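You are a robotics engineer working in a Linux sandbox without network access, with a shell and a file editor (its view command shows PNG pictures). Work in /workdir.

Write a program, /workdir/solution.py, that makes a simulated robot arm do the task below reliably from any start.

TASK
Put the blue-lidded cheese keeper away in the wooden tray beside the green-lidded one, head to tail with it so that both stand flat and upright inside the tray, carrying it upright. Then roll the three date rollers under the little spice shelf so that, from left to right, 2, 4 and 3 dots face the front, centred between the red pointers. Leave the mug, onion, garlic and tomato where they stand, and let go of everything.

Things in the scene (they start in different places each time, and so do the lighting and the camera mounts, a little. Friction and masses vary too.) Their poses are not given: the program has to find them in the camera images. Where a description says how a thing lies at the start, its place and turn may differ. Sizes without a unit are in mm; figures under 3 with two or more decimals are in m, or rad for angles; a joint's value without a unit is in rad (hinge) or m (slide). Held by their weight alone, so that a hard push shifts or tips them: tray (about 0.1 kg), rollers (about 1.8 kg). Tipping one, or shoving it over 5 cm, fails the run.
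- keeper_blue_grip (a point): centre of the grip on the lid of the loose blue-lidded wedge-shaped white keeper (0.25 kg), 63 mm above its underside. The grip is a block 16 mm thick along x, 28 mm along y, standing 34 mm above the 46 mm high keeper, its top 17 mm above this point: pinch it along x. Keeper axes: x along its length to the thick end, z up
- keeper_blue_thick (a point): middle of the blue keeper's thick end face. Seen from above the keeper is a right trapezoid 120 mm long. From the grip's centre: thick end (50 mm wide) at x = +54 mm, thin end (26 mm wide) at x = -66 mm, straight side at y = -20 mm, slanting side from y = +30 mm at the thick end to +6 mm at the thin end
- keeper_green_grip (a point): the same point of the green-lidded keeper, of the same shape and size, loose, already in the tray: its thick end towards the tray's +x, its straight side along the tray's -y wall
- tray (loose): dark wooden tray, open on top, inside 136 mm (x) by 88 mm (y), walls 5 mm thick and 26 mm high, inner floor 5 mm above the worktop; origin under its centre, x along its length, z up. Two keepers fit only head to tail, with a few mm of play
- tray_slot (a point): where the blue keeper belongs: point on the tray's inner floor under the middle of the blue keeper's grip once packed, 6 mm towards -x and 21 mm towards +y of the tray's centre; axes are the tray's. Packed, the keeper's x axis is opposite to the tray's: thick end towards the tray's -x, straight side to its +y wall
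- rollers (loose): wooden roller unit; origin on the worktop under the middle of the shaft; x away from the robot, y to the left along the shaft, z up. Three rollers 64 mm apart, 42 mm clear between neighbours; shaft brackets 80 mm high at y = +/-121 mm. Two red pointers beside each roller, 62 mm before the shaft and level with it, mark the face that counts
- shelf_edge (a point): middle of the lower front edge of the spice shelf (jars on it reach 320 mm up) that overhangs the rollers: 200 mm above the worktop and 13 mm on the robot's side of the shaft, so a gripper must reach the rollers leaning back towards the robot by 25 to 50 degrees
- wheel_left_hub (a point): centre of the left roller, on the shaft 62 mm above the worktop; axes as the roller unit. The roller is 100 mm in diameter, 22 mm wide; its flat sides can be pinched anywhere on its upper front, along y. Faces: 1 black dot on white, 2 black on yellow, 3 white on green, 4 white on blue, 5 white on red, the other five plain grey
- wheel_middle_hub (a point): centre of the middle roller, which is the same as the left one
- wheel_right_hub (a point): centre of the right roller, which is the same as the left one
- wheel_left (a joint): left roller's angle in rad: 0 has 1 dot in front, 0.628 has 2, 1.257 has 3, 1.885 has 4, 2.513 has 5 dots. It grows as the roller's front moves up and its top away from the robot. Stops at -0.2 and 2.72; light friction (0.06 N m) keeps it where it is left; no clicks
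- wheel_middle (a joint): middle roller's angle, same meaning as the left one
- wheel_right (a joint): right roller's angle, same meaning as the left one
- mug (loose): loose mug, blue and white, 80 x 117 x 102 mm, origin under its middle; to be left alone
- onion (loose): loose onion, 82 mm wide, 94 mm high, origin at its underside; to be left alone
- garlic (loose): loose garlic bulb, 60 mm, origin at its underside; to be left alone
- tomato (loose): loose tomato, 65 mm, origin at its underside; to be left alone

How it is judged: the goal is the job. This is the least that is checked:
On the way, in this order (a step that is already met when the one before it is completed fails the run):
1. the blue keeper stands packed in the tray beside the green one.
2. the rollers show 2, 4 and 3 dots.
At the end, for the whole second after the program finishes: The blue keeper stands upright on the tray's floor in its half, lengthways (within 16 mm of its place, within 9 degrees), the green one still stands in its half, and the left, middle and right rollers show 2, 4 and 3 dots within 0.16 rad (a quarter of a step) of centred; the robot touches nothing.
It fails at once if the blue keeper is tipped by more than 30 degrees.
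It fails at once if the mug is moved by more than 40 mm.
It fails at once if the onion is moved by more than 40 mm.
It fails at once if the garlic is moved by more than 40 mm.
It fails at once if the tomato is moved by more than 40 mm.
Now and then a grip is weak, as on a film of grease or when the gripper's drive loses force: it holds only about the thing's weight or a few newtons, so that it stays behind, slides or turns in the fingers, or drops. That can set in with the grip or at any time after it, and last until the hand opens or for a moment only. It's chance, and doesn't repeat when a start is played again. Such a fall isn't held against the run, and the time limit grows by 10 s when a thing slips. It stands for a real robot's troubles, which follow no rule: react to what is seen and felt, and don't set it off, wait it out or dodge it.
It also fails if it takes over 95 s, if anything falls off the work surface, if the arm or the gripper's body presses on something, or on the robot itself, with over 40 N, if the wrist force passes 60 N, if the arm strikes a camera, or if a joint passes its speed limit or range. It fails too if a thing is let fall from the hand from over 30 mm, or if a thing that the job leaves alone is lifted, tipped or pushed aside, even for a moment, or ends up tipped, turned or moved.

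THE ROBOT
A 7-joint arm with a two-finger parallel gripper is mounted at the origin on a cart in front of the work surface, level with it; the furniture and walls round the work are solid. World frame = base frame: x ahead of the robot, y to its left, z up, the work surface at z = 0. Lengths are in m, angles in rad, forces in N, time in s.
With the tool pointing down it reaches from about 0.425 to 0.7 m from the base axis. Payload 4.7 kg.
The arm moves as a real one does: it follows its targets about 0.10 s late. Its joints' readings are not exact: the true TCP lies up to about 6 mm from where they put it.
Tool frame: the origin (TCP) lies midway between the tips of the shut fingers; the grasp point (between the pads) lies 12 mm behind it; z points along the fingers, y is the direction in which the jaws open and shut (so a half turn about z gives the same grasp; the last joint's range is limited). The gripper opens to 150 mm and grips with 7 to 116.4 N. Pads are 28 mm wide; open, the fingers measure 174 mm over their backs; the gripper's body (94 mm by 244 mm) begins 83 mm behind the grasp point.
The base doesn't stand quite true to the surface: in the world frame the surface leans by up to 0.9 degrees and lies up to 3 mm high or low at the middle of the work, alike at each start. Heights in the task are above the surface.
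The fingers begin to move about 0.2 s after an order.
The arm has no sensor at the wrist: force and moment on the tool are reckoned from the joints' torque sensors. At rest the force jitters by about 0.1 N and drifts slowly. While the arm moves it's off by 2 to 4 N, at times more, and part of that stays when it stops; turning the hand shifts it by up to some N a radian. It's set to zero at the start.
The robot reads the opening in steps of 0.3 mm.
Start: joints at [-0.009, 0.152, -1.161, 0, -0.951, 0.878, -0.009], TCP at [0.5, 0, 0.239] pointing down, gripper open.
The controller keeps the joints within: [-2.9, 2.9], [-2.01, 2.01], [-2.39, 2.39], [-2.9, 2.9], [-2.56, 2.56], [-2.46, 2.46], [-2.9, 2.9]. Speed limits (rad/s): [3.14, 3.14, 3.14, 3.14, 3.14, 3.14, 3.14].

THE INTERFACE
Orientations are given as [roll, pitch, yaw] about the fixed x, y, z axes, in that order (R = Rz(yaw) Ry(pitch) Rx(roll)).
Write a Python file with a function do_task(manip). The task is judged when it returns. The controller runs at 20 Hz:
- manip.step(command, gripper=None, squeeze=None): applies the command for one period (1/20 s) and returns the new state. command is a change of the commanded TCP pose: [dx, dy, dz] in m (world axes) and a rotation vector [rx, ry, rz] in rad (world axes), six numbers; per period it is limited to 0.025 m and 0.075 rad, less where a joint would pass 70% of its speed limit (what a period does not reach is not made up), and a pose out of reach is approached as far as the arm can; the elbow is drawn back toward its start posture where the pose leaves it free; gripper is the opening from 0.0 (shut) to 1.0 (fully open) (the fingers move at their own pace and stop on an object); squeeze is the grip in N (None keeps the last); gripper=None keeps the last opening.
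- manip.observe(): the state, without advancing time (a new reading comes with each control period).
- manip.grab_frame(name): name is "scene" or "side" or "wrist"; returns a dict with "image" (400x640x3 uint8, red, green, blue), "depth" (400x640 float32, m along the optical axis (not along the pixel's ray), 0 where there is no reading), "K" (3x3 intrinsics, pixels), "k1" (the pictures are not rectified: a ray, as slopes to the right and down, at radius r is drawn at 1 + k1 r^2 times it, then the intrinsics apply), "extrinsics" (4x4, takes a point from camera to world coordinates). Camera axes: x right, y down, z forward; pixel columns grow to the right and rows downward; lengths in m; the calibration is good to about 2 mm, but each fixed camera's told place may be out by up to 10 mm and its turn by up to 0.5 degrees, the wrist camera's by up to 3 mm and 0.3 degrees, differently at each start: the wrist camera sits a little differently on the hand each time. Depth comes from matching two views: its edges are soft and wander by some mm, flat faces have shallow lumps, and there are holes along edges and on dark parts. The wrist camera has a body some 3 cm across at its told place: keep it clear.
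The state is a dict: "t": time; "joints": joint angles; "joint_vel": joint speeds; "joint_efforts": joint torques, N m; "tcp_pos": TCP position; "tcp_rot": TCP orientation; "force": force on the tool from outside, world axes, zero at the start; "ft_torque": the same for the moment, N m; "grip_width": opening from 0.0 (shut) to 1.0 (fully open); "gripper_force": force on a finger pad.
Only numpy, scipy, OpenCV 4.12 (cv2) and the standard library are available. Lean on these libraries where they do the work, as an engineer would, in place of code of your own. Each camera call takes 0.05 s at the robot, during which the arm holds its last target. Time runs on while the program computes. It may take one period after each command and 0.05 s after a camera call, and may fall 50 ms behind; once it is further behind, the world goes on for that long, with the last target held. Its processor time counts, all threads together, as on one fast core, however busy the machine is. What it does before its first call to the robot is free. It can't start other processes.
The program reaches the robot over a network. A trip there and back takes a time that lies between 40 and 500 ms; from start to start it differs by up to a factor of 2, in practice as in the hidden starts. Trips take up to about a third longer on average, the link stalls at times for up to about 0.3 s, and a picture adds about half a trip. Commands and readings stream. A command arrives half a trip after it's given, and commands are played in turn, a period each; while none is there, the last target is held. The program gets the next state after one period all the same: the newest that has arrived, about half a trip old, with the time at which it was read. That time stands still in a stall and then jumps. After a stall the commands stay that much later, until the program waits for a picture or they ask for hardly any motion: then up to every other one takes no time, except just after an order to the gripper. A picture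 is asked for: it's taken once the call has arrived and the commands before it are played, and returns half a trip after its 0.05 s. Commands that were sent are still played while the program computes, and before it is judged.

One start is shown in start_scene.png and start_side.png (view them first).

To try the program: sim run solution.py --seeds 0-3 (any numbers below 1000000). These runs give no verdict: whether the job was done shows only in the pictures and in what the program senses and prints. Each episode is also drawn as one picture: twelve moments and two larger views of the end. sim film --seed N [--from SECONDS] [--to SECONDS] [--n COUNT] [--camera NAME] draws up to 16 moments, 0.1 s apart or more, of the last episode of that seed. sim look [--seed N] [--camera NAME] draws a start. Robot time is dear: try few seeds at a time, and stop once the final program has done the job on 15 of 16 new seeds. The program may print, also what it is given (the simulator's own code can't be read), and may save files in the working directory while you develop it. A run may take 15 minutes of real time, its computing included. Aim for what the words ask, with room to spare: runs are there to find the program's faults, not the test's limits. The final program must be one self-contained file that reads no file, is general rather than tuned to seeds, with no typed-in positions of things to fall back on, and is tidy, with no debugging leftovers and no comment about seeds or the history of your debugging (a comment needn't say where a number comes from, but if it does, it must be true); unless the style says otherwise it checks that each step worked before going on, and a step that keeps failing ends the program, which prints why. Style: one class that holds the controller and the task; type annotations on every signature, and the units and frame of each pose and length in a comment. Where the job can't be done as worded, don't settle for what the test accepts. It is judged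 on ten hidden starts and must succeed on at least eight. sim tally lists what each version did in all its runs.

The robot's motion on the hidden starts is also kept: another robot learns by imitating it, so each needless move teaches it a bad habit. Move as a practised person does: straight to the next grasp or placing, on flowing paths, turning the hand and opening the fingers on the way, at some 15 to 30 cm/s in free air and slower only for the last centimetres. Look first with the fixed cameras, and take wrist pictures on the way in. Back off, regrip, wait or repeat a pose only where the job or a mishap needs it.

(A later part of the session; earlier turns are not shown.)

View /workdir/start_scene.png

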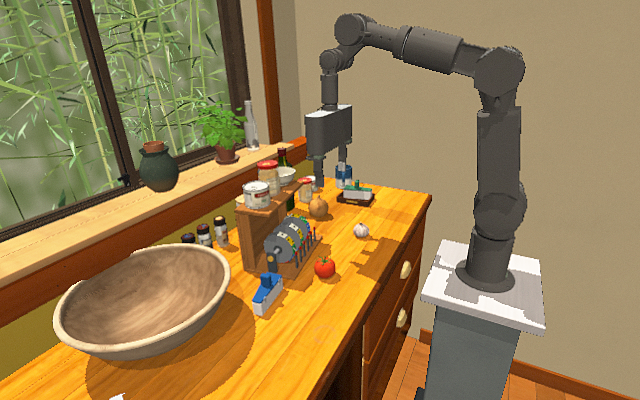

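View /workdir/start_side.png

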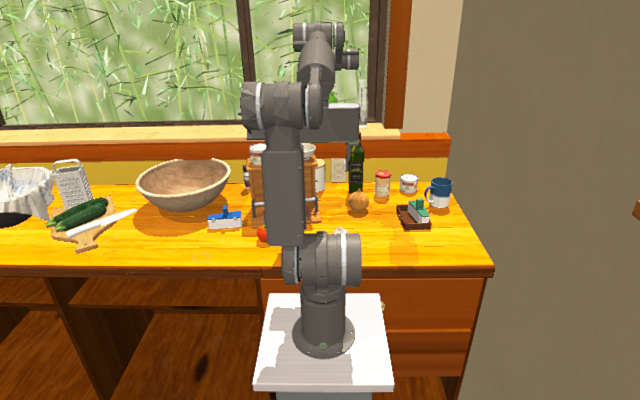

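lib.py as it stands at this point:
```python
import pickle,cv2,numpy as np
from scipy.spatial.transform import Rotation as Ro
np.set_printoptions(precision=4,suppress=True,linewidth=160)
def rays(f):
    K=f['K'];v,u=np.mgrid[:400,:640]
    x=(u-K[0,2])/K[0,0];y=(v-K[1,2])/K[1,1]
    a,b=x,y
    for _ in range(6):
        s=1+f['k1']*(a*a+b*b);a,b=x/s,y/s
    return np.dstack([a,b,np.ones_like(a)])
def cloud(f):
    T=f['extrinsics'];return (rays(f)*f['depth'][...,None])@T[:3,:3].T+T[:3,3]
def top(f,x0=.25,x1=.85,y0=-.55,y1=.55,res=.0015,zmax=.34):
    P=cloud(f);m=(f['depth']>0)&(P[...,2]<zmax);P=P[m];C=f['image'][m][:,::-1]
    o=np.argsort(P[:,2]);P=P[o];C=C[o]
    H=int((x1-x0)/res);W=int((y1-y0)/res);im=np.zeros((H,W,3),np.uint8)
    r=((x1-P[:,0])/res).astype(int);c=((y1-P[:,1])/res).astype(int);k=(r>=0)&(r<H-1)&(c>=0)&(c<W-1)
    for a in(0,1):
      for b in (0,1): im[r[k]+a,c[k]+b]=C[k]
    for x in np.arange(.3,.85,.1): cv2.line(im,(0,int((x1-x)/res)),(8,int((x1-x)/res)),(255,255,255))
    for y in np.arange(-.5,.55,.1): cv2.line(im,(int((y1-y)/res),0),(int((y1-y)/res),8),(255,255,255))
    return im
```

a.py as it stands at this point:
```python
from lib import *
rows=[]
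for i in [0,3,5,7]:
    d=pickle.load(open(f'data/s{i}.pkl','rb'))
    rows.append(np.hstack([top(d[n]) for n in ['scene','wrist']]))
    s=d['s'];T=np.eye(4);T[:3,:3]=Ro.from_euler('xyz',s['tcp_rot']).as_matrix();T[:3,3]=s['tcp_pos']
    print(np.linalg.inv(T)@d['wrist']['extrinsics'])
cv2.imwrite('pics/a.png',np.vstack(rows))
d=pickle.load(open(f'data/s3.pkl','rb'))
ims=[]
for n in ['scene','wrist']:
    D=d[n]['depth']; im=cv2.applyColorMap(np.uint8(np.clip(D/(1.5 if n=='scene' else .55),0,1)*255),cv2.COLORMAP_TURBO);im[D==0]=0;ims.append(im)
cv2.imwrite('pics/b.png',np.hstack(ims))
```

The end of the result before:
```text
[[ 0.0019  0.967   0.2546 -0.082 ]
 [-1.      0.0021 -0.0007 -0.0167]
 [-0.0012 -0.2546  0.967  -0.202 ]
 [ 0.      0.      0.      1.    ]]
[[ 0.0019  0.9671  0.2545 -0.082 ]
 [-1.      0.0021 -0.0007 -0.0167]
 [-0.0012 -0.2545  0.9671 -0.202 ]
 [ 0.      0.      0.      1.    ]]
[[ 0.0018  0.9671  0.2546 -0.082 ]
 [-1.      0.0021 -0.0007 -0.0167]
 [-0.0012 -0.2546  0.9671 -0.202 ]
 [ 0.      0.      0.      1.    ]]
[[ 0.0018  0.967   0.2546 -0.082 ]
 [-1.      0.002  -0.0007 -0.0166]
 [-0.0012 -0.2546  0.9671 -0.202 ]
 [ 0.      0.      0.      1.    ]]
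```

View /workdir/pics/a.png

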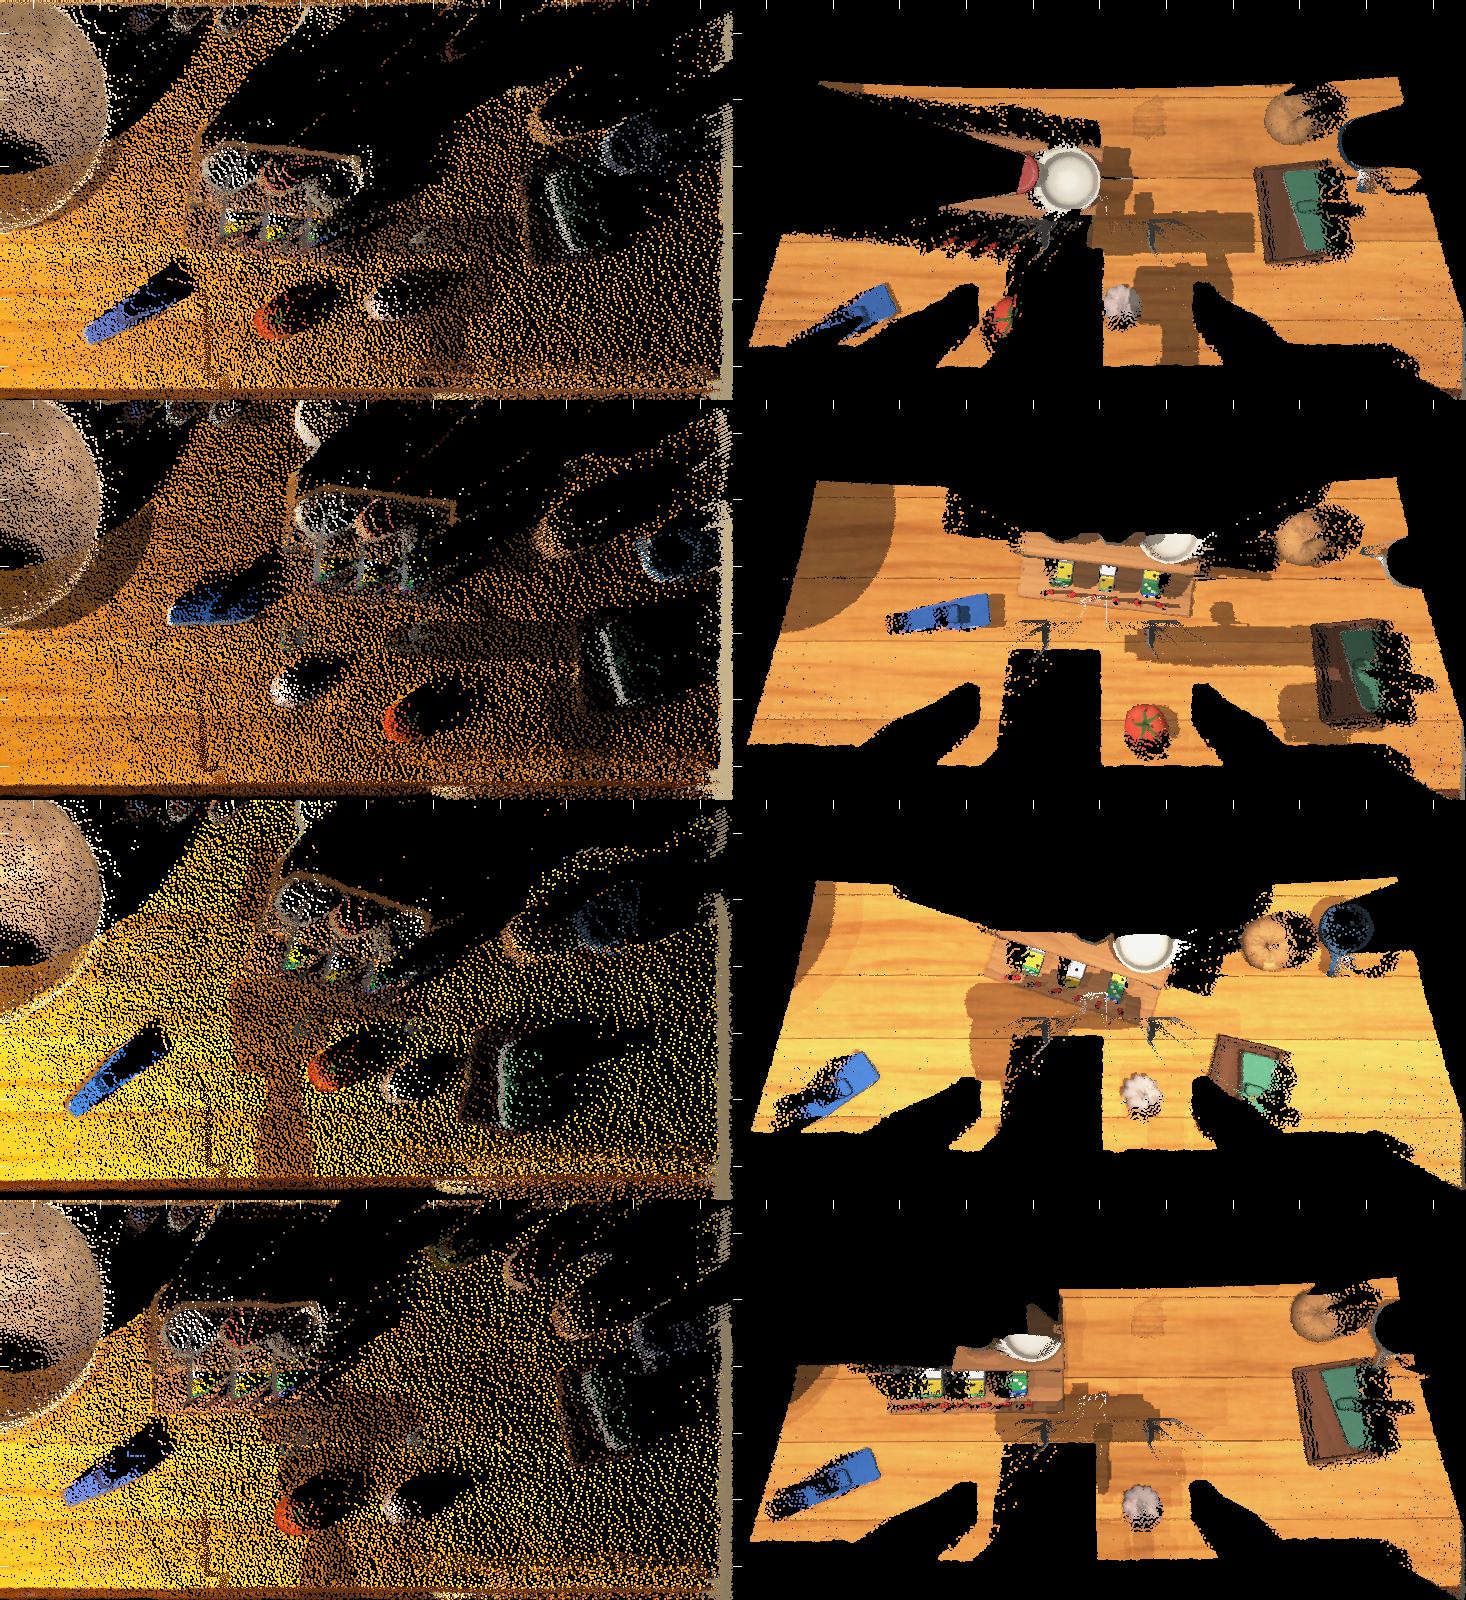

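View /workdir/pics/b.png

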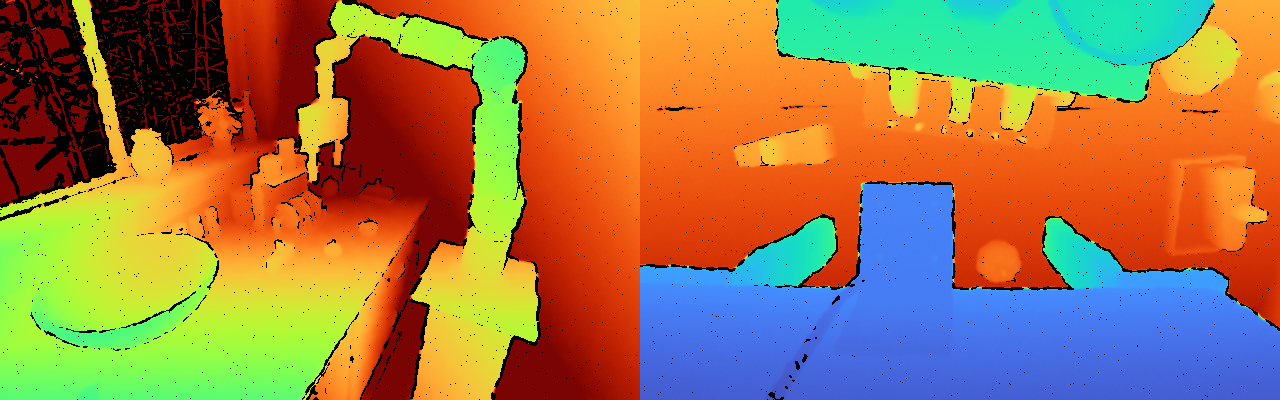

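```bash
cd /workdir; cat > a.py <<'E'
from lib import *
for i in range(8):
    d=pickle.load(open(f'data/s{i}.pkl','rb'));f=d['wrist']
    s=d['s'];R=Ro.from_euler('xyz',s['tcp_rot']).as_matrix()
    P=cloud(f);Q=(P-s['tcp_pos'])@R
    if i==0:
      for u,v in [(228,190),(310,190),(270,240),(270,295),(270,330),(270,352),(400,296),(400,340),(400,395),(180,240),(188,225),(172,260),(415,240),(440,265),(470,280),(540,280),(600,320),(150,270)]: print(u,v,Q[v,u]*1000,f['depth'][v,u])
    for n in ['scene','side','wrist']:
        P=cloud(d[n]);m=(d[n]['depth']>0)&(abs(P[...,2])<.02)&(P[...,0]>.3)&(P[...,0]<.8)&(abs(P[...,1])<.45);p=P[m]
        for t in(.02,.008,.004,.003):
            A=np.c_[p[:,0]-.5,p[:,1],np.ones(len(p))];c=np.linalg.lstsq(A,p[:,2],rcond=None)[0];r=p[:,2]-A@c;p=p[abs(r)<t]
        print(i,n,c,r.std(),end=' | ')
    print()
cv2.imwrite('pics/a.png',cv2.resize(pickle.load(open(f'data/s3.pkl','rb'))['wrist']['image'][160:370,100:500,::-1],None,fx=3,fy=3,interpolation=cv2.INTER_NEAREST))
E
python3 a.py
cat > ex1.py <<'E'
import numpy as np, pickle
from scipy.spatial.transform import Rotation as Ro
D=Ro.from_matrix(np.diag([-1.,1,-1]))
def do_task(m):
    s=m.observe();cur=[s['tcp_pos'].copy(),Ro.from_euler('xyz',s['tcp_rot'])];log=[];pics=[]
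    def go(p,yaw=0,lean=0,T=2,g=None,pic=True):
        R=Ro.from_euler('z',yaw,degrees=True)*Ro.from_euler('y',-lean,degrees=True)*D
        dp=np.array(p)-cur[0];dr=(R*cur[1].inv()).as_rotvec();n=int(T*20);u=np.linspace(0,1,n+1);w=np.diff(10*u**3-15*u**4+6*u**5)
        c=cur[0].copy()
        for a in w:
            c=c+dp*a;log.append((c,m.step(np.r_[dp*a,dr*a],g)))
        cur[:]=[np.array(p),R]
        if pic:
            f=m.grab_frame('wrist');s0=m.observe()
            for _ in range(8): log.append((c,m.step(np.zeros(6))))
            f2=m.grab_frame('wrist');s=m.observe();pics.append((f,s0,f2,s))
            print(s['t'],(s['tcp_pos']-p).round(4),(Ro.from_euler('xyz',s['tcp_rot'])*R.inv()).as_rotvec().round(4),s['joints'].round(2),s['force'].round(1),(f['extrinsics']-f2['extrinsics'])[:3,3].round(4))
    go([.42,0.02,.24],T=1,pic=False)
    go([.37,.37,.15],28,g=.35)
    go([.39,.39,.115],28,T=1)
    go([.42,-.1,.2],-40,T=3,pic=False)
    go([.53,-.27,.16],-85)
    go([.53,-.27,.11],-85,T=1)
    go([.45,-.15,.18],-50,15,T=1.5,pic=False)
    go([.41,.11,.13],-7,45)
    go([.46,.10,.12],-7,45,T=1)
    go([.47,.165,.13],-7,50,T=1)
    pickle.dump((log,pics),open('data/ex1.pkl','wb'))
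E
sim run ex1.py --seeds 0; python3 -c "
from lib import *
l,p=pickle.load(open('data/ex1.pkl','rb'));ims=[a[2]['image'][...,::-1] for a in p];ims.append(ims[0]*0)
cv2.imwrite('pics/b.png',np.vstack([np.hstack(ims[i:i+2]) for i in range(0,8,2)]))"; ls pics
```

View /workdir/pics/a.png

View /workdir/pics/b.png

```text
228 190 [ -60.1865   10.3886 -116.2432] 0.0884698
310 190 [ -59.8275  -13.5102 -115.05  ] 0.089731574
270 240 [ -47.1951   -2.326  -122.5143] 0.085721694
270 295 [ -33.3879   -2.6147 -128.495 ] 0.08345339
270 330 [ -30.558    -4.1557 -139.1445] 0.07387637
270 352 [ -30.8655   -5.3535 -146.6743] 0.06651722
400 296 [ -26.6455  -41.3585 -119.1099] 0.094272554
400 340 [ -25.6483  -36.9569 -137.1261] 0.07710081
400 395 [ -26.9202  -32.6548 -154.2715] 0.060193647
180 240 [ -3.3677  73.7425 -22.7994] 0.1932564
188 225 [-8.22   73.9439 -8.5865] 0.20576543
172 260 [  5.6446  75.4642 -32.8371] 0.1858427
415 240 [ -3.6117 -76.4991 -23.7406] 0.1923877
440 265 [ -0.3493 -82.7127 -50.6883] 0.16716282
470 280 [-11.7688 -81.5442 -85.6264] 0.13046789
540 280 [ -21.7573  -98.9378 -103.164 ] 0.11097722
600 320 [ -27.1857  -94.1238 -133.6389] 0.08012116
150 270 [  2.8208  79.3905 -50.5159] 0.16802484
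0 scene [-0.0024  0.0182 -0.0019] 0.0018292001144791996 | 0 side [ 0.0035  0.0143 -0.0117] 0.0020479952221073515 | 0 wrist [-0.0041  0.0126  0.0015] 0.0009952189949589188 | 
1 scene [ 0.0066  0.0164 -0.0063] 0.0018808933789467117 | 1 side [ 0.0058  0.0084 -0.0073] 0.002016454283294665 | 1 wrist [-0.0043  0.0096  0.0037] 0.0010060898708206568 | 
2 scene [0.0067 0.0088 0.0011] 0.0018698155264756427 | 2 side [0.0066 0.0026 0.007 ] 0.002014622174006401 | 2 wrist [-0.0043  0.0108  0.004 ] 0.0010058871631578837 | 
3 scene [ 0.0045  0.0176 -0.0141] 0.001788666812139669 | 3 side [0.0114 0.0139 0.0065] 0.0020383394775398142 | 3 wrist [-0.0034  0.0059  0.0016] 0.001004102660001747 | 
4 scene [-0.0032  0.0108  0.0056] 0.0018330957487446157 | 4 side [ 0.0012  0.0131 -0.0106] 0.002088439533838346 | 4 wrist [-0.0047  0.0095 -0.0004] 0.0009888011783298727 | 
5 scene [-0.0021  0.0096  0.0047] 0.0017926879024176355 | 5 side [0.0073 0.0113 0.0043] 0.0020505181407299536 | 5 wrist [-0.0031  0.008   0.0008] 0.0009618365012635745 | 
6 scene [0.0055 0.0135 0.0058] 0.0019041771234923211 | 6 side [0.0132 0.0095 0.0098] 0.0020079627130835985 | 6 wrist [-0.0044  0.0102  0.0027] 0.0010158686153771922 | 
7 scene [ 0.0021  0.0154 -0.0061] 0.0019050089206070573 | 7 side [0.0045 0.0107 0.0005] 0.0019928626407241007 | 7 wrist [-0.0061  0.0074  0.0028] 0.0009883518977069575 | 
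seed 0: ran (21.91 s, 0.05 s of it while the program computed)
  peaks (forces smoothed over 0.04 s; joint_speed as a share of its limit): {'wrist_N': 3.41, 'joint_speed': 0.39}
  printed:
    3.7 [ 0.0036 -0.0049  0.0039] [ 0.0029 -0.0156 -0.007 ] [ 0.77  0.2  -1.31 -0.01 -0.89  0.74  0.29] [-3.8  0.  -0.9] [-0.0004 -0.0006 -0.0002]
    5.4 [ 0.0036 -0.0047  0.0041] [ 0.0032 -0.0158 -0.0065] [ 0.77  0.29 -1.29 -0.01 -0.84  0.71  0.29] [-5.8 -0.2 -0.5] [-0.0004 -0.0004 -0.    ]
    11.1417 [ 0.0033 -0.0047  0.004 ] [-0.0153  0.0031 -0.0068] [-0.47  0.42 -1.02 -0.02 -0.82  0.87  1.02] [ 6.1 -8.3 -0.2] [-0.      0.0003 -0.0002]
    12.8583 [ 0.0036 -0.0049  0.0041] [-0.0158  0.0024 -0.0067] [-0.47  0.44 -1.12 -0.02 -0.8   0.79  1.02] [ 6.9 -8.5 -0.4] [-0.0001  0.0001  0.0004]
    17.0667 [ 0.0033 -0.0046  0.0038] [-0.0001 -0.0149 -0.0078] [ 1.05 -0.68 -2.38 -0.79 -1.09  0.11  1.38] [0.1 0.3 1.3] [-0.0003 -0.0004  0.0013]
    18.8 [ 0.0034 -0.005   0.0039] [-0.0004 -0.015  -0.0082] [ 0.81 -0.54 -2.33 -0.78 -0.99 -0.02  1.27] [ 0.6 -0.6  0.8] [-0.0004 -0.004  -0.0015]
    20.5333 [ 0.0035 -0.0029  0.004 ] [ 0.0034 -0.0153 -0.0043] [ 1.04 -0.4  -2.31 -0.97 -0.92  0.13  1.6 ] [1.  1.1 1.4] [-0.001   0.0058 -0.0009]
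seed 0 drawn, picture: /workdir/pics/film_9_0.png
1 run
a.png
b.png
film_9_0.png
look_1.png
m_scene.png
m_side.png
m_wrist.png
```

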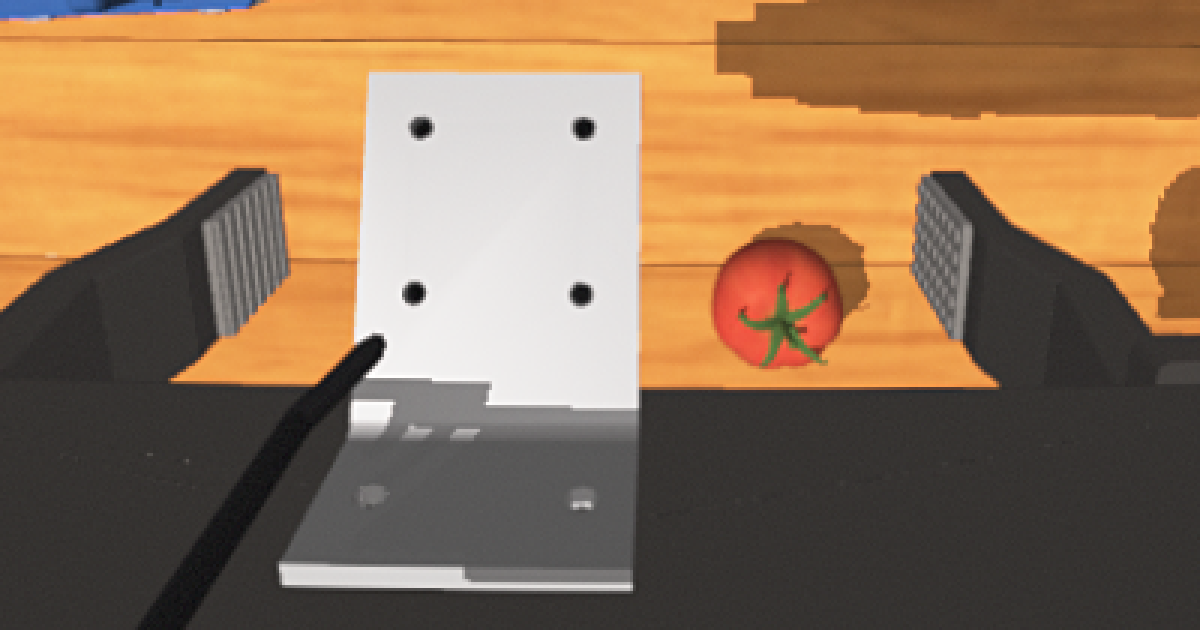

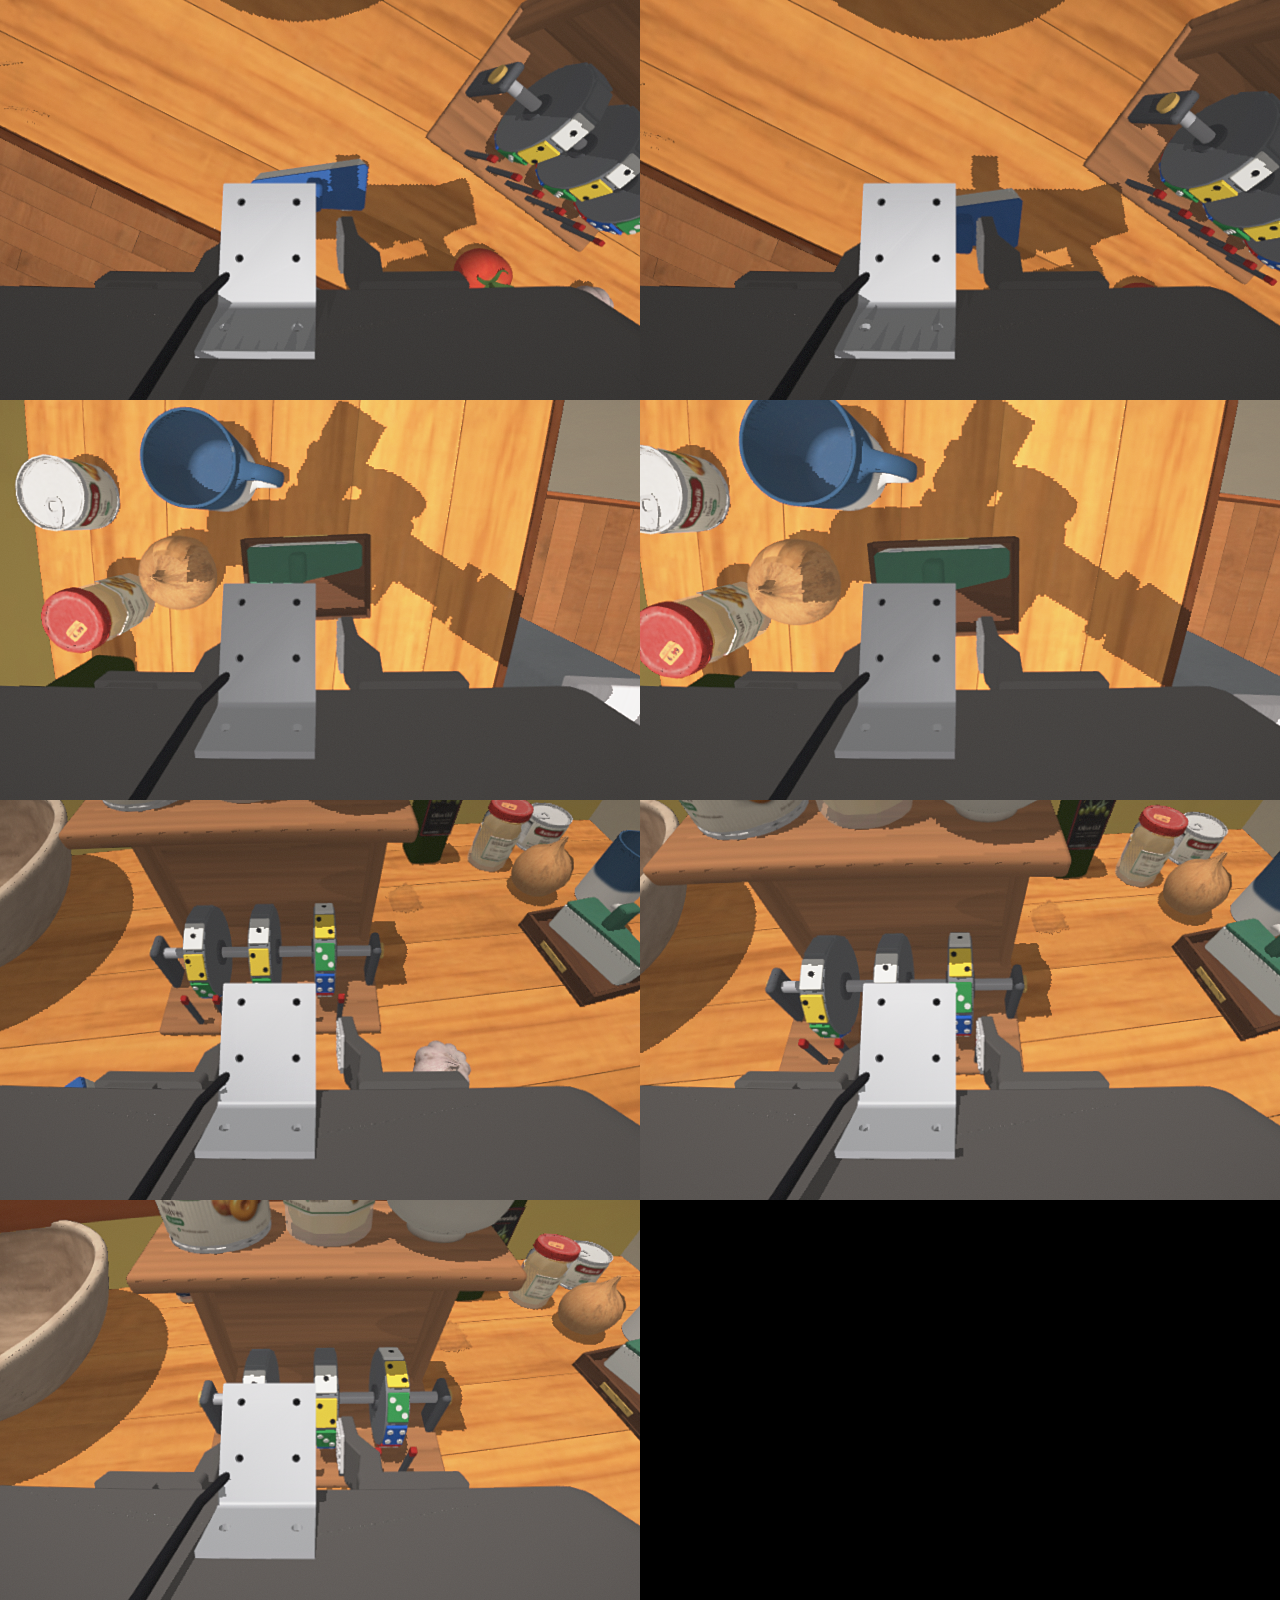

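```bash
cd /workdir; cat > kin.py <<'E'
from lib import *
from scipy.optimize import least_squares
l,p=pickle.load(open('data/ex1.pkl','rb'))
q=np.array([s['joints'] for c,s in l]);X=np.array([s['tcp_pos'] for c,s in l]);R=Ro.from_euler('xyz',[s['tcp_rot'] for c,s in l])
ax0=np.array([[0,0,1],[0,1,0],[0,-1,0],[0,0,1],[0,-1,0],[0,1,0],[0,0,1.]])
def fk(q,x,ax):
    off=x[:24].reshape(8,3);Rr=Ro.identity(len(q));P=np.zeros((len(q),3))
    for i in range(7):
        P=P+Rr.apply(off[i]);Rr=Rr*Ro.from_rotvec(q[:,i:i+1]*ax[i])
    return P+Rr.apply(off[7]),Rr*Ro.from_rotvec(x[24:27])
import itertools
res=[]
for sg in itertools.product([1,-1],repeat=2):
    ax=ax0.copy();ax[3]*=sg[0];ax[6]*=sg[1]
    x0=np.r_[np.tile([0,0,.15],8),0,0,0]
    def f(x):
        P,Q=fk(q[::3],x,ax);return np.r_[(P-X[::3]).ravel(),(Q*R[::3].inv()).as_rotvec().ravel()*.3,1e-4*x[:24]]
    r=least_squares(f,x0);print(sg,np.sqrt(2*r.cost/len(r.fun)));res.append((r.cost,r.x,ax))
c,x,ax=min(res,key=lambda a:a[0]);print(x.reshape(-1,3),ax)
off=np.array([.0034,-.0047,.0044])
for (c,s) in l[235:]: print(round(s['t'],2),c+off,(s['tcp_pos']-c-off)*1000,s['joints'].round(2))
E
python3 kin.py
```

View /workdir/pics/film_9_0.png

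```text
(1, 1) 1.9714506731416364e-06
(1, -1) 0.10932404067745077
(-1, 1) 0.07823355011866807
(-1, -1) 0.1022602129450206
[[ 0.     -0.      0.1205]
 [ 0.      0.0034  0.1205]
 [ 0.      0.0034  0.3416]
 [-0.      0.0034  0.1862]
 [ 0.     -0.0018  0.1862]
 [ 0.     -0.0018  0.1148]
 [ 0.     -0.0018  0.181 ]
 [-0.      0.      0.181 ]
 [ 0.     -0.     -0.    ]] [[ 0.  0.  1.]
 [ 0.  1.  0.]
 [ 0. -1.  0.]
 [ 0.  0.  1.]
 [ 0. -1.  0.]
 [ 0.  1.  0.]
 [ 0.  0.  1.]]
13.05 [ 0.5319 -0.2724  0.1157] [ 1.8525 -2.5923 -1.7097] [-0.47  0.44 -1.12 -0.02 -0.8   0.78  1.02]
13.1 [ 0.5306 -0.2704  0.1169] [ 2.943  -4.4176 -3.5064] [-0.47  0.44 -1.12 -0.02 -0.8   0.78  1.02]
13.15 [ 0.5288 -0.2677  0.1185] [ 4.0086 -6.8441 -6.7383] [-0.47  0.44 -1.12 -0.02 -0.8   0.78  1.02]
13.21 [ 0.5265 -0.2643  0.1205] [  4.8284 -10.044   -9.7263] [-0.47  0.43 -1.13 -0.02 -0.8   0.77  1.01]
13.24 [ 0.5237 -0.2601  0.1229] [  6.6257 -13.9756 -11.3641] [-0.47  0.42 -1.14 -0.02 -0.8   0.77  1.01]
13.31 [ 0.5204 -0.2551  0.1258] [  7.1551 -17.8351 -10.9098] [-0.47  0.41 -1.16 -0.03 -0.8   0.76  1.  ]
13.36 [ 0.5166 -0.2495  0.1291] [  7.8977 -21.979  -11.3214] [-0.46  0.39 -1.17 -0.03 -0.81  0.75  0.99]
13.41 [ 0.5125 -0.2433  0.1327] [  8.6723 -25.2172 -12.1213] [-0.46  0.37 -1.19 -0.04 -0.81  0.74  0.97]
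13.46 [ 0.508  -0.2366  0.1366] [ 10.5224 -25.6999 -13.003 ] [-0.44  0.34 -1.22 -0.04 -0.82  0.72  0.96]
13.5 [ 0.5033 -0.2295  0.1408] [ 12.551  -27.4223 -14.286 ] [-0.43  0.32 -1.24 -0.05 -0.82  0.71  0.95]
13.55 [ 0.4984 -0.2222  0.145 ] [ 13.3096 -28.1377 -14.7582] [-0.42  0.29 -1.27 -0.06 -0.83  0.7   0.93]
13.6 [ 0.4934 -0.2147  0.1494] [ 12.8708 -28.4299 -15.0792] [-0.4   0.25 -1.3  -0.07 -0.84  0.69  0.91]
13.65 [ 0.4884 -0.2072  0.1538] [ 12.9905 -28.6121 -15.2891] [-0.39  0.22 -1.33 -0.08 -0.84  0.67  0.89]
13.71 [ 0.4835 -0.1999  0.158 ] [ 13.5851 -27.4028 -14.5151] [-0.37  0.18 -1.36 -0.09 -0.85  0.65  0.87]
13.75 [ 0.4788 -0.1928  0.1622] [ 14.8253 -28.0974 -15.2455] [-0.35  0.15 -1.39 -0.09 -0.86  0.64  0.86]
13.8 [ 0.4743 -0.1861  0.1661] [ 14.4368 -26.7334 -14.8436] [-0.33  0.12 -1.42 -0.1  -0.86  0.63  0.84]
13.86 [ 0.4702 -0.1799  0.1697] [ 13.4387 -23.3349 -13.2471] [-0.31  0.08 -1.45 -0.12 -0.87  0.61  0.82]
13.9 [ 0.4664 -0.1743  0.173 ] [ 13.7993 -21.8077 -12.8732] [-0.29  0.05 -1.48 -0.12 -0.88  0.6   0.81]
13.96 [ 0.4631 -0.1693  0.1759] [ 12.6454 -16.8765 -11.0251] [-0.26  0.01 -1.51 -0.13 -0.89  0.59  0.79]
14.0 [ 0.4603 -0.1651  0.1783] [ 11.6054 -16.6198 -10.3025] [-0.25 -0.02 -1.53 -0.14 -0.89  0.58  0.77]
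14.06 [ 0.458  -0.1617  0.1803] [  9.2502 -13.4574  -8.3273] [-0.23 -0.05 -1.55 -0.15 -0.9   0.57  0.76]
14.09 [ 0.4562 -0.159   0.1819] [  8.8255 -12.579   -7.8531] [-0.22 -0.06 -1.56 -0.16 -0.9   0.56  0.75]
14.16 [ 0.4549 -0.157   0.1831] [ 6.1142 -8.6927 -5.4467] [-0.2  -0.09 -1.58 -0.16 -0.91  0.55  0.74]
14.2 [ 0.4541 -0.1557  0.1838] [ 4.9145 -6.9015 -4.3982] [-0.19 -0.11 -1.59 -0.17 -0.91  0.55  0.73]
14.26 [ 0.4536 -0.155   0.1842] [ 3.2573 -4.4542 -2.8645] [-0.18 -0.12 -1.6  -0.17 -0.91  0.55  0.73]
14.29 [ 0.4534 -0.1547  0.1844] [ 2.5533 -3.4694 -2.261 ] [-0.18 -0.13 -1.61 -0.18 -0.92  0.54  0.72]
14.36 [ 0.4534 -0.1547  0.1844] [ 1.0961 -1.4997 -1.2262] [-0.17 -0.14 -1.62 -0.18 -0.92  0.54  0.72]
14.4 [ 0.4534 -0.1547  0.1844] [ 0.5764 -0.8232 -0.8159] [-0.17 -0.14 -1.62 -0.18 -0.92  0.54  0.72]
14.45 [ 0.4534 -0.1544  0.1843] [ 0.2662 -0.6371 -0.5441] [-0.17 -0.14 -1.62 -0.18 -0.92  0.54  0.72]
14.51 [ 0.4532 -0.1537  0.1842] [ 0.2211 -1.1465 -0.3895] [-0.17 -0.15 -1.62 -0.18 -0.92  0.54  0.72]
14.56 [ 0.4531 -0.1525  0.184 ] [ 0.3577 -2.348  -0.2175] [-0.17 -0.15 -1.62 -0.18 -0.92  0.54  0.72]
14.61 [ 0.4528 -0.1505  0.1836] [ 0.5928 -4.0842  0.0547] [-0.17 -0.15 -1.62 -0.18 -0.92  0.54  0.72]
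14.66 [ 0.4523 -0.1478  0.1831] [ 0.9084 -6.2552  0.4405] [-0.16 -0.15 -1.63 -0.18 -0.92  0.53  0.72]
14.71 [ 0.4518 -0.1442  0.1824] [ 1.2642 -8.8224  0.922 ] [-0.16 -0.15 -1.63 -0.18 -0.92  0.53  0.72]
14.74 [ 0.4511 -0.1396  0.1815] [  1.7657 -12.3782   1.6018] [-0.16 -0.16 -1.64 -0.19 -0.92  0.53  0.72]
14.81 [ 0.4502 -0.1342  0.1805] [  1.8946 -15.2833   2.0802] [-0.15 -0.17 -1.65 -0.19 -0.92  0.52  0.72]
14.85 [ 0.4493 -0.1278  0.1792] [  2.218  -19.7038   2.8337] [-0.15 -0.18 -1.66 -0.19 -0.92  0.51  0.72]
14.91 [ 0.4481 -0.1205  0.1778] [  2.1149 -23.7645   3.4089] [-0.14 -0.19 -1.68 -0.19 -0.92  0.5   0.72]
14.96 [ 0.4469 -0.1123  0.1762] [  2.0349 -28.6972   4.1042] [-0.13 -0.21 -1.7  -0.2  -0.92  0.49  0.72]
15.0 [ 0.4455 -0.1033  0.1745] [  2.7713 -32.4169   4.9413] [-0.11 -0.23 -1.72 -0.2  -0.92  0.48  0.72]
15.05 [ 0.444  -0.0936  0.1726] [  3.624  -34.7649   5.6209] [-0.09 -0.25 -1.74 -0.21 -0.92  0.46  0.73]
15.1 [ 0.4424 -0.0831  0.1706] [  4.0555 -37.5234   6.2423] [-0.07 -0.28 -1.77 -0.22 -0.92  0.45  0.73]
15.14 [ 0.4407 -0.0722  0.1685] [  4.7685 -41.3313   7.0862] [-0.04 -0.3  -1.8  -0.22 -0.92  0.43  0.74]
15.21 [ 0.4389 -0.0607  0.1663] [  4.7691 -40.248    7.0606] [-0.   -0.34 -1.84 -0.24 -0.92  0.41  0.75]
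15.25 [ 0.4371 -0.0489  0.1641] [  5.355  -43.5855   7.7828] [ 0.03 -0.37 -1.87 -0.25 -0.92  0.39  0.76]
15.31 [ 0.4353 -0.0369  0.1617] [  5.3628 -43.0802   7.7749] [ 0.07 -0.41 -1.91 -0.27 -0.92  0.37  0.78]
15.35 [ 0.4334 -0.0247  0.1594] [  5.8106 -45.8807   8.36  ] [ 0.11 -0.43 -1.94 -0.28 -0.92  0.36  0.79]
15.41 [ 0.4315 -0.0125  0.1571] [  5.5829 -44.4766   8.1071] [ 0.16 -0.47 -1.99 -0.31 -0.92  0.33  0.82]
15.46 [ 0.4297 -0.0005  0.1547] [  5.503  -44.6323   8.0605] [ 0.22 -0.51 -2.02 -0.33 -0.92  0.32  0.84]
15.5 [0.4279 0.0113 0.1525] [  5.6293 -46.4458   8.2943] [ 0.26 -0.53 -2.05 -0.36 -0.92  0.31  0.86]
15.56 [0.4261 0.0228 0.1503] [  4.925  -43.9349   7.5519] [ 0.33 -0.57 -2.1  -0.39 -0.92  0.29  0.9 ]
15.61 [0.4244 0.0337 0.1482] [  4.3998 -43.1828   7.0568] [ 0.39 -0.6  -2.13 -0.42 -0.92  0.28  0.94]
15.65 [0.4228 0.0442 0.1462] [  4.1085 -44.084    6.8469] [ 0.44 -0.62 -2.16 -0.45 -0.92  0.28  0.97]
15.71 [0.4213 0.0539 0.1443] [  3.1733 -40.933    5.6955] [ 0.51 -0.65 -2.2  -0.49 -0.92  0.27  1.01]
15.75 [0.4199 0.0629 0.1426] [  3.2839 -40.6838   5.5907] [ 0.56 -0.67 -2.23 -0.52 -0.92  0.27  1.04]
15.81 [0.4187 0.0711 0.141 ] [  2.9684 -36.0658   4.8784] [ 0.63 -0.69 -2.26 -0.56 -0.91  0.27  1.09]
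15.84 [0.4175 0.0784 0.1396] [  3.1718 -36.0842   4.9918] [ 0.67 -0.71 -2.28 -0.58 -0.91  0.27  1.11]
15.9 [0.4166 0.0848 0.1383] [  2.5822 -29.5141   4.1405] [ 0.74 -0.72 -2.31 -0.62 -0.91  0.27  1.15]
15.94 [0.4157 0.0902 0.1373] [  2.8694 -24.7923   4.2259] [ 0.78 -0.73 -2.33 -0.64 -0.91  0.27  1.18]
16.01 [0.415  0.0948 0.1364] [  2.6206 -17.3499   3.8046] [ 0.85 -0.73 -2.35 -0.68 -0.93  0.25  1.22]
16.06 [0.4145 0.0984 0.1357] [  1.7595 -14.7723   2.8781] [ 0.89 -0.73 -2.36 -0.7  -0.95  0.24  1.25]
16.11 [0.414  0.1011 0.1352] [  1.31   -11.6233   2.8709] [ 0.93 -0.73 -2.37 -0.72 -0.97  0.22  1.28]
16.16 [0.4137 0.1031 0.1348] [ 1.1513 -8.1366  2.8815] [ 0.96 -0.72 -2.37 -0.74 -1.    0.19  1.31]
16.21 [0.4136 0.1043 0.1346] [ 0.7143 -5.2964  2.4067] [ 0.99 -0.72 -2.38 -0.75 -1.03  0.17  1.33]
16.25 [0.4134 0.105  0.1345] [ 0.3527 -3.3812  1.9959] [ 1.01 -0.71 -2.38 -0.76 -1.05  0.15  1.35]
16.31 [0.4134 0.1053 0.1344] [-0.0253 -0.8439  1.5769] [ 1.03 -0.7  -2.38 -0.77 -1.07  0.14  1.36]
16.34 [0.4134 0.1053 0.1344] [-0.1393  0.2183  1.4262] [ 1.04 -0.7  -2.38 -0.78 -1.07  0.13  1.37]
16.56 [0.4134 0.1053 0.1344] [-0.1175  0.7052  0.2766] [ 1.05 -0.69 -2.38 -0.79 -1.09  0.11  1.38]
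16.61 [0.4134 0.1053 0.1344] [-0.0966  0.444   0.0646] [ 1.05 -0.69 -2.38 -0.79 -1.09  0.11  1.38]
16.65 [0.4134 0.1053 0.1344] [-0.0908  0.3532 -0.0792] [ 1.05 -0.69 -2.38 -0.79 -1.09  0.11  1.38]
16.72 [0.4134 0.1053 0.1344] [-0.0877  0.2489 -0.2643] [ 1.05 -0.69 -2.38 -0.79 -1.09  0.11  1.38]
16.77 [0.4134 0.1053 0.1344] [-0.0924  0.1935 -0.3678] [ 1.05 -0.68 -2.38 -0.79 -1.09  0.11  1.38]
16.8 [0.4134 0.1053 0.1344] [-0.0933  0.1576 -0.4252] [ 1.05 -0.68 -2.38 -0.79 -1.09  0.11  1.38]
16.86 [0.4134 0.1053 0.1344] [-0.0893  0.1153 -0.49  ] [ 1.05 -0.68 -2.38 -0.79 -1.09  0.11  1.38]
16.91 [0.4134 0.1053 0.1344] [-0.0917  0.0754 -0.5365] [ 1.05 -0.68 -2.38 -0.79 -1.09  0.11  1.38]
17.12 [0.4135 0.1053 0.1344] [-0.1405  0.0694 -0.5764] [ 1.05 -0.68 -2.38 -0.79 -1.09  0.11  1.38]
17.17 [0.4138 0.1052 0.1343] [-0.5055  0.1352 -0.5045] [ 1.05 -0.68 -2.38 -0.79 -1.09  0.11  1.38]
17.22 [0.4147 0.105  0.1341] [-1.4121  0.3079 -0.3449] [ 1.05 -0.68 -2.38 -0.79 -1.09  0.11  1.38]
17.26 [0.4163 0.1047 0.1338] [-2.9798  0.6193 -0.1007] [ 1.05 -0.68 -2.38 -0.79 -1.09  0.11  1.38]
17.31 [0.4186 0.1043 0.1334] [-5.003   1.2315  0.1197] [ 1.05 -0.68 -2.38 -0.79 -1.09  0.11  1.38]
17.36 [0.4216 0.1037 0.1328] [-7.3327  0.8572  0.2558] [ 1.04 -0.68 -2.38 -0.79 -1.09  0.11  1.38]
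17.42 [0.4252 0.1029 0.132 ] [-9.47    0.0018 -0.1876] [ 1.04 -0.68 -2.38 -0.79 -1.09  0.1   1.38]
17.47 [0.4293 0.1021 0.1312] [-11.2538   0.2682  -0.2659] [ 1.02 -0.67 -2.38 -0.79 -1.08  0.09  1.37]
17.52 [0.4337 0.1012 0.1303] [-12.9507   0.1896  -0.8537] [ 1.01 -0.66 -2.38 -0.79 -1.08  0.09  1.36]
17.57 [0.4384 0.1003 0.1294] [-14.738   -0.6368  -1.5471] [ 0.99 -0.65 -2.38 -0.79 -1.07  0.08  1.35]
17.61 [0.4431 0.0994 0.1285] [-16.2362  -0.8756  -1.3539] [ 0.97 -0.64 -2.38 -0.79 -1.06  0.07  1.35]
17.65 [0.4475 0.0985 0.1276] [-17.0579  -0.7075  -0.9737] [ 0.96 -0.63 -2.37 -0.79 -1.06  0.06  1.34]
17.72 [0.4516 0.0977 0.1268] [-14.9602  -1.2452  -1.0198] [ 0.93 -0.62 -2.37 -0.79 -1.04  0.04  1.33]
17.77 [0.4552 0.0969 0.126 ] [-13.8957  -1.6982  -1.0428] [ 0.91 -0.6  -2.36 -0.79 -1.03  0.03  1.32]
17.81 [0.4582 0.0963 0.1254] [-13.1185  -2.0657  -1.0817] [ 0.89 -0.59 -2.36 -0.79 -1.03  0.02  1.31]
17.87 [0.4605 0.0959 0.125 ] [-10.481   -2.8239  -1.4472] [ 0.87 -0.58 -2.36 -0.79 -1.02  0.01  1.3 ]
17.91 [0.4621 0.0956 0.1247] [-9.0488 -3.357  -1.8644] [ 0.85 -0.57 -2.35 -0.79 -1.01  0.    1.29]
17.96 [0.463  0.0954 0.1245] [-6.9301 -4.3554 -2.5377] [ 0.84 -0.56 -2.35 -0.79 -1.   -0.    1.29]
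18.02 [0.4633 0.0953 0.1244] [-4.1624 -5.5975 -2.7199] [ 0.82 -0.55 -2.34 -0.79 -1.   -0.01  1.28]
18.07 [0.4634 0.0953 0.1244] [-1.9255 -6.8331 -2.3861] [ 0.81 -0.55 -2.34 -0.78 -0.99 -0.01  1.28]
18.26 [0.4634 0.0953 0.1244] [ 0.418  -3.5894 -1.0129] [ 0.81 -0.54 -2.33 -0.78 -0.99 -0.02  1.27]
18.31 [0.4634 0.0953 0.1244] [ 0.4343 -3.4347 -0.892 ] [ 0.81 -0.54 -2.33 -0.78 -0.99 -0.02  1.27]
18.35 [0.4634 0.0953 0.1244] [ 0.414  -3.2836 -0.8257] [ 0.81 -0.54 -2.33 -0.78 -0.99 -0.02  1.27]
18.38 [0.4634 0.0953 0.1244] [ 0.3924 -3.0334 -0.7907] [ 0.81 -0.54 -2.33 -0.78 -0.99 -0.02  1.27]
18.38 [0.4634 0.0953 0.1244] [ 0.3924 -3.0334 -0.7907] [ 0.81 -0.54 -2.33 -0.78 -0.99 -0.02  1.27]
18.51 [0.4634 0.0953 0.1244] [ 0.2339 -1.7395 -0.595 ] [ 0.81 -0.54 -2.33 -0.78 -0.99 -0.02  1.27]
18.57 [0.4634 0.0953 0.1244] [ 0.1572 -1.2899 -0.5579] [ 0.81 -0.54 -2.33 -0.78 -0.99 -0.02  1.27]
18.61 [0.4634 0.0953 0.1244] [ 0.1188 -1.0082 -0.5266] [ 0.81 -0.54 -2.33 -0.78 -0.99 -0.02  1.27]
18.84 [0.4634 0.0954 0.1244] [ 0.0274 -0.0762 -0.4696] [ 0.81 -0.54 -2.33 -0.78 -0.99 -0.02  1.27]
18.89 [0.4635 0.0959 0.1245] [ 0.0161 -0.3246 -0.4514] [ 0.81 -0.54 -2.33 -0.78 -0.99 -0.02  1.27]
18.94 [0.4637 0.097  0.1247] [-0.2216 -1.4606 -0.7104] [ 0.81 -0.54 -2.33 -0.78 -0.99 -0.02  1.27]
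19.0 [0.464  0.0991 0.125 ] [-0.5999 -3.1748 -1.0395] [ 0.81 -0.54 -2.33 -0.78 -0.99 -0.02  1.27]
19.04 [0.4644 0.102  0.1254] [-1.2459 -5.2935 -1.7877] [ 0.82 -0.54 -2.33 -0.78 -0.99 -0.02  1.28]
19.08 [0.465  0.1059 0.126 ] [-2.237  -7.3575 -2.9691] [ 0.82 -0.54 -2.33 -0.78 -0.99 -0.02  1.28]
19.14 [0.4658 0.1106 0.1268] [-2.838  -9.2453 -3.6145] [ 0.83 -0.54 -2.33 -0.78 -0.98 -0.01  1.29]
19.2 [0.4666 0.1159 0.1276] [ -2.8441 -11.8709  -3.4144] [ 0.84 -0.53 -2.33 -0.8  -0.98 -0.    1.31]
19.25 [0.4675 0.1217 0.1285] [ -3.176  -13.976   -3.7673] [ 0.86 -0.52 -2.33 -0.81 -0.98  0.    1.33]
19.3 [0.4684 0.1278 0.1294] [ -3.4576 -15.7442  -4.0471] [ 0.87 -0.52 -2.33 -0.82 -0.97  0.01  1.36]
19.34 [0.4693 0.1339 0.1303] [ -3.8347 -18.0124  -4.4992] [ 0.89 -0.51 -2.33 -0.83 -0.97  0.02  1.38]
19.4 [0.4702 0.1397 0.1312] [ -4.0676 -17.7189  -5.0545] [ 0.91 -0.5  -2.33 -0.85 -0.96  0.04  1.41]
19.45 [0.471 0.145 0.132] [ -4.1348 -17.2804  -5.2336] [ 0.93 -0.48 -2.33 -0.87 -0.95  0.05  1.44]
19.48 [0.4718 0.1497 0.1328] [ -4.2237 -17.8562  -5.3161] [ 0.95 -0.47 -2.33 -0.88 -0.95  0.06  1.46]
19.55 [0.4724 0.1536 0.1334] [ -3.6418 -13.5772  -4.6919] [ 0.97 -0.46 -2.33 -0.9  -0.94  0.08  1.5 ]
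19.59 [0.4728 0.1565 0.1338] [ -3.5344 -11.6305  -4.5066] [ 0.99 -0.44 -2.32 -0.92 -0.93  0.09  1.52]
19.64 [0.4731 0.1586 0.1341] [-3.3699 -7.9495 -4.1385] [ 1.   -0.43 -2.32 -0.93 -0.93  0.1   1.55]
19.69 [0.4733 0.1597 0.1343] [-3.3559 -3.6178 -3.7183] [ 1.02 -0.42 -2.32 -0.94 -0.92  0.11  1.56]
19.75 [0.4734 0.1602 0.1344] [-3.5815  2.0919 -3.2018] [ 1.03 -0.41 -2.32 -0.95 -0.92  0.11  1.58]
19.79 [0.4734 0.1603 0.1344] [-3.2167  6.6691 -2.861 ] [ 1.04 -0.41 -2.31 -0.95 -0.92  0.11  1.59]
20.02 [0.4734 0.1603 0.1344] [-1.2878  3.5448 -0.9222] [ 1.04 -0.4  -2.31 -0.97 -0.92  0.13  1.6 ]
20.07 [0.4734 0.1603 0.1344] [-1.1692  2.1119 -0.7223] [ 1.04 -0.4  -2.31 -0.97 -0.92  0.13  1.6 ]
20.12 [0.4734 0.1603 0.1344] [-0.9474  2.1663 -0.6181] [ 1.04 -0.4  -2.31 -0.97 -0.92  0.13  1.6 ]
20.16 [0.4734 0.1603 0.1344] [-0.6771  2.6875 -0.5402] [ 1.04 -0.4  -2.31 -0.97 -0.92  0.13  1.6 ]
20.21 [0.4734 0.1603 0.1344] [-0.4514  3.2318 -0.491 ] [ 1.04 -0.4  -2.31 -0.97 -0.92  0.13  1.6 ]
20.26 [0.4734 0.1603 0.1344] [-0.3154  2.9552 -0.4284] [ 1.04 -0.4  -2.31 -0.97 -0.92  0.13  1.6 ]
20.32 [0.4734 0.1603 0.1344] [-0.1909  2.5061 -0.4525] [ 1.04 -0.4  -2.31 -0.97 -0.92  0.13  1.6 ]
20.37 [0.4734 0.1603 0.1344] [-0.0529  2.3094 -0.3744] [ 1.04 -0.4  -2.31 -0.97 -0.92  0.13  1.6 ]
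```

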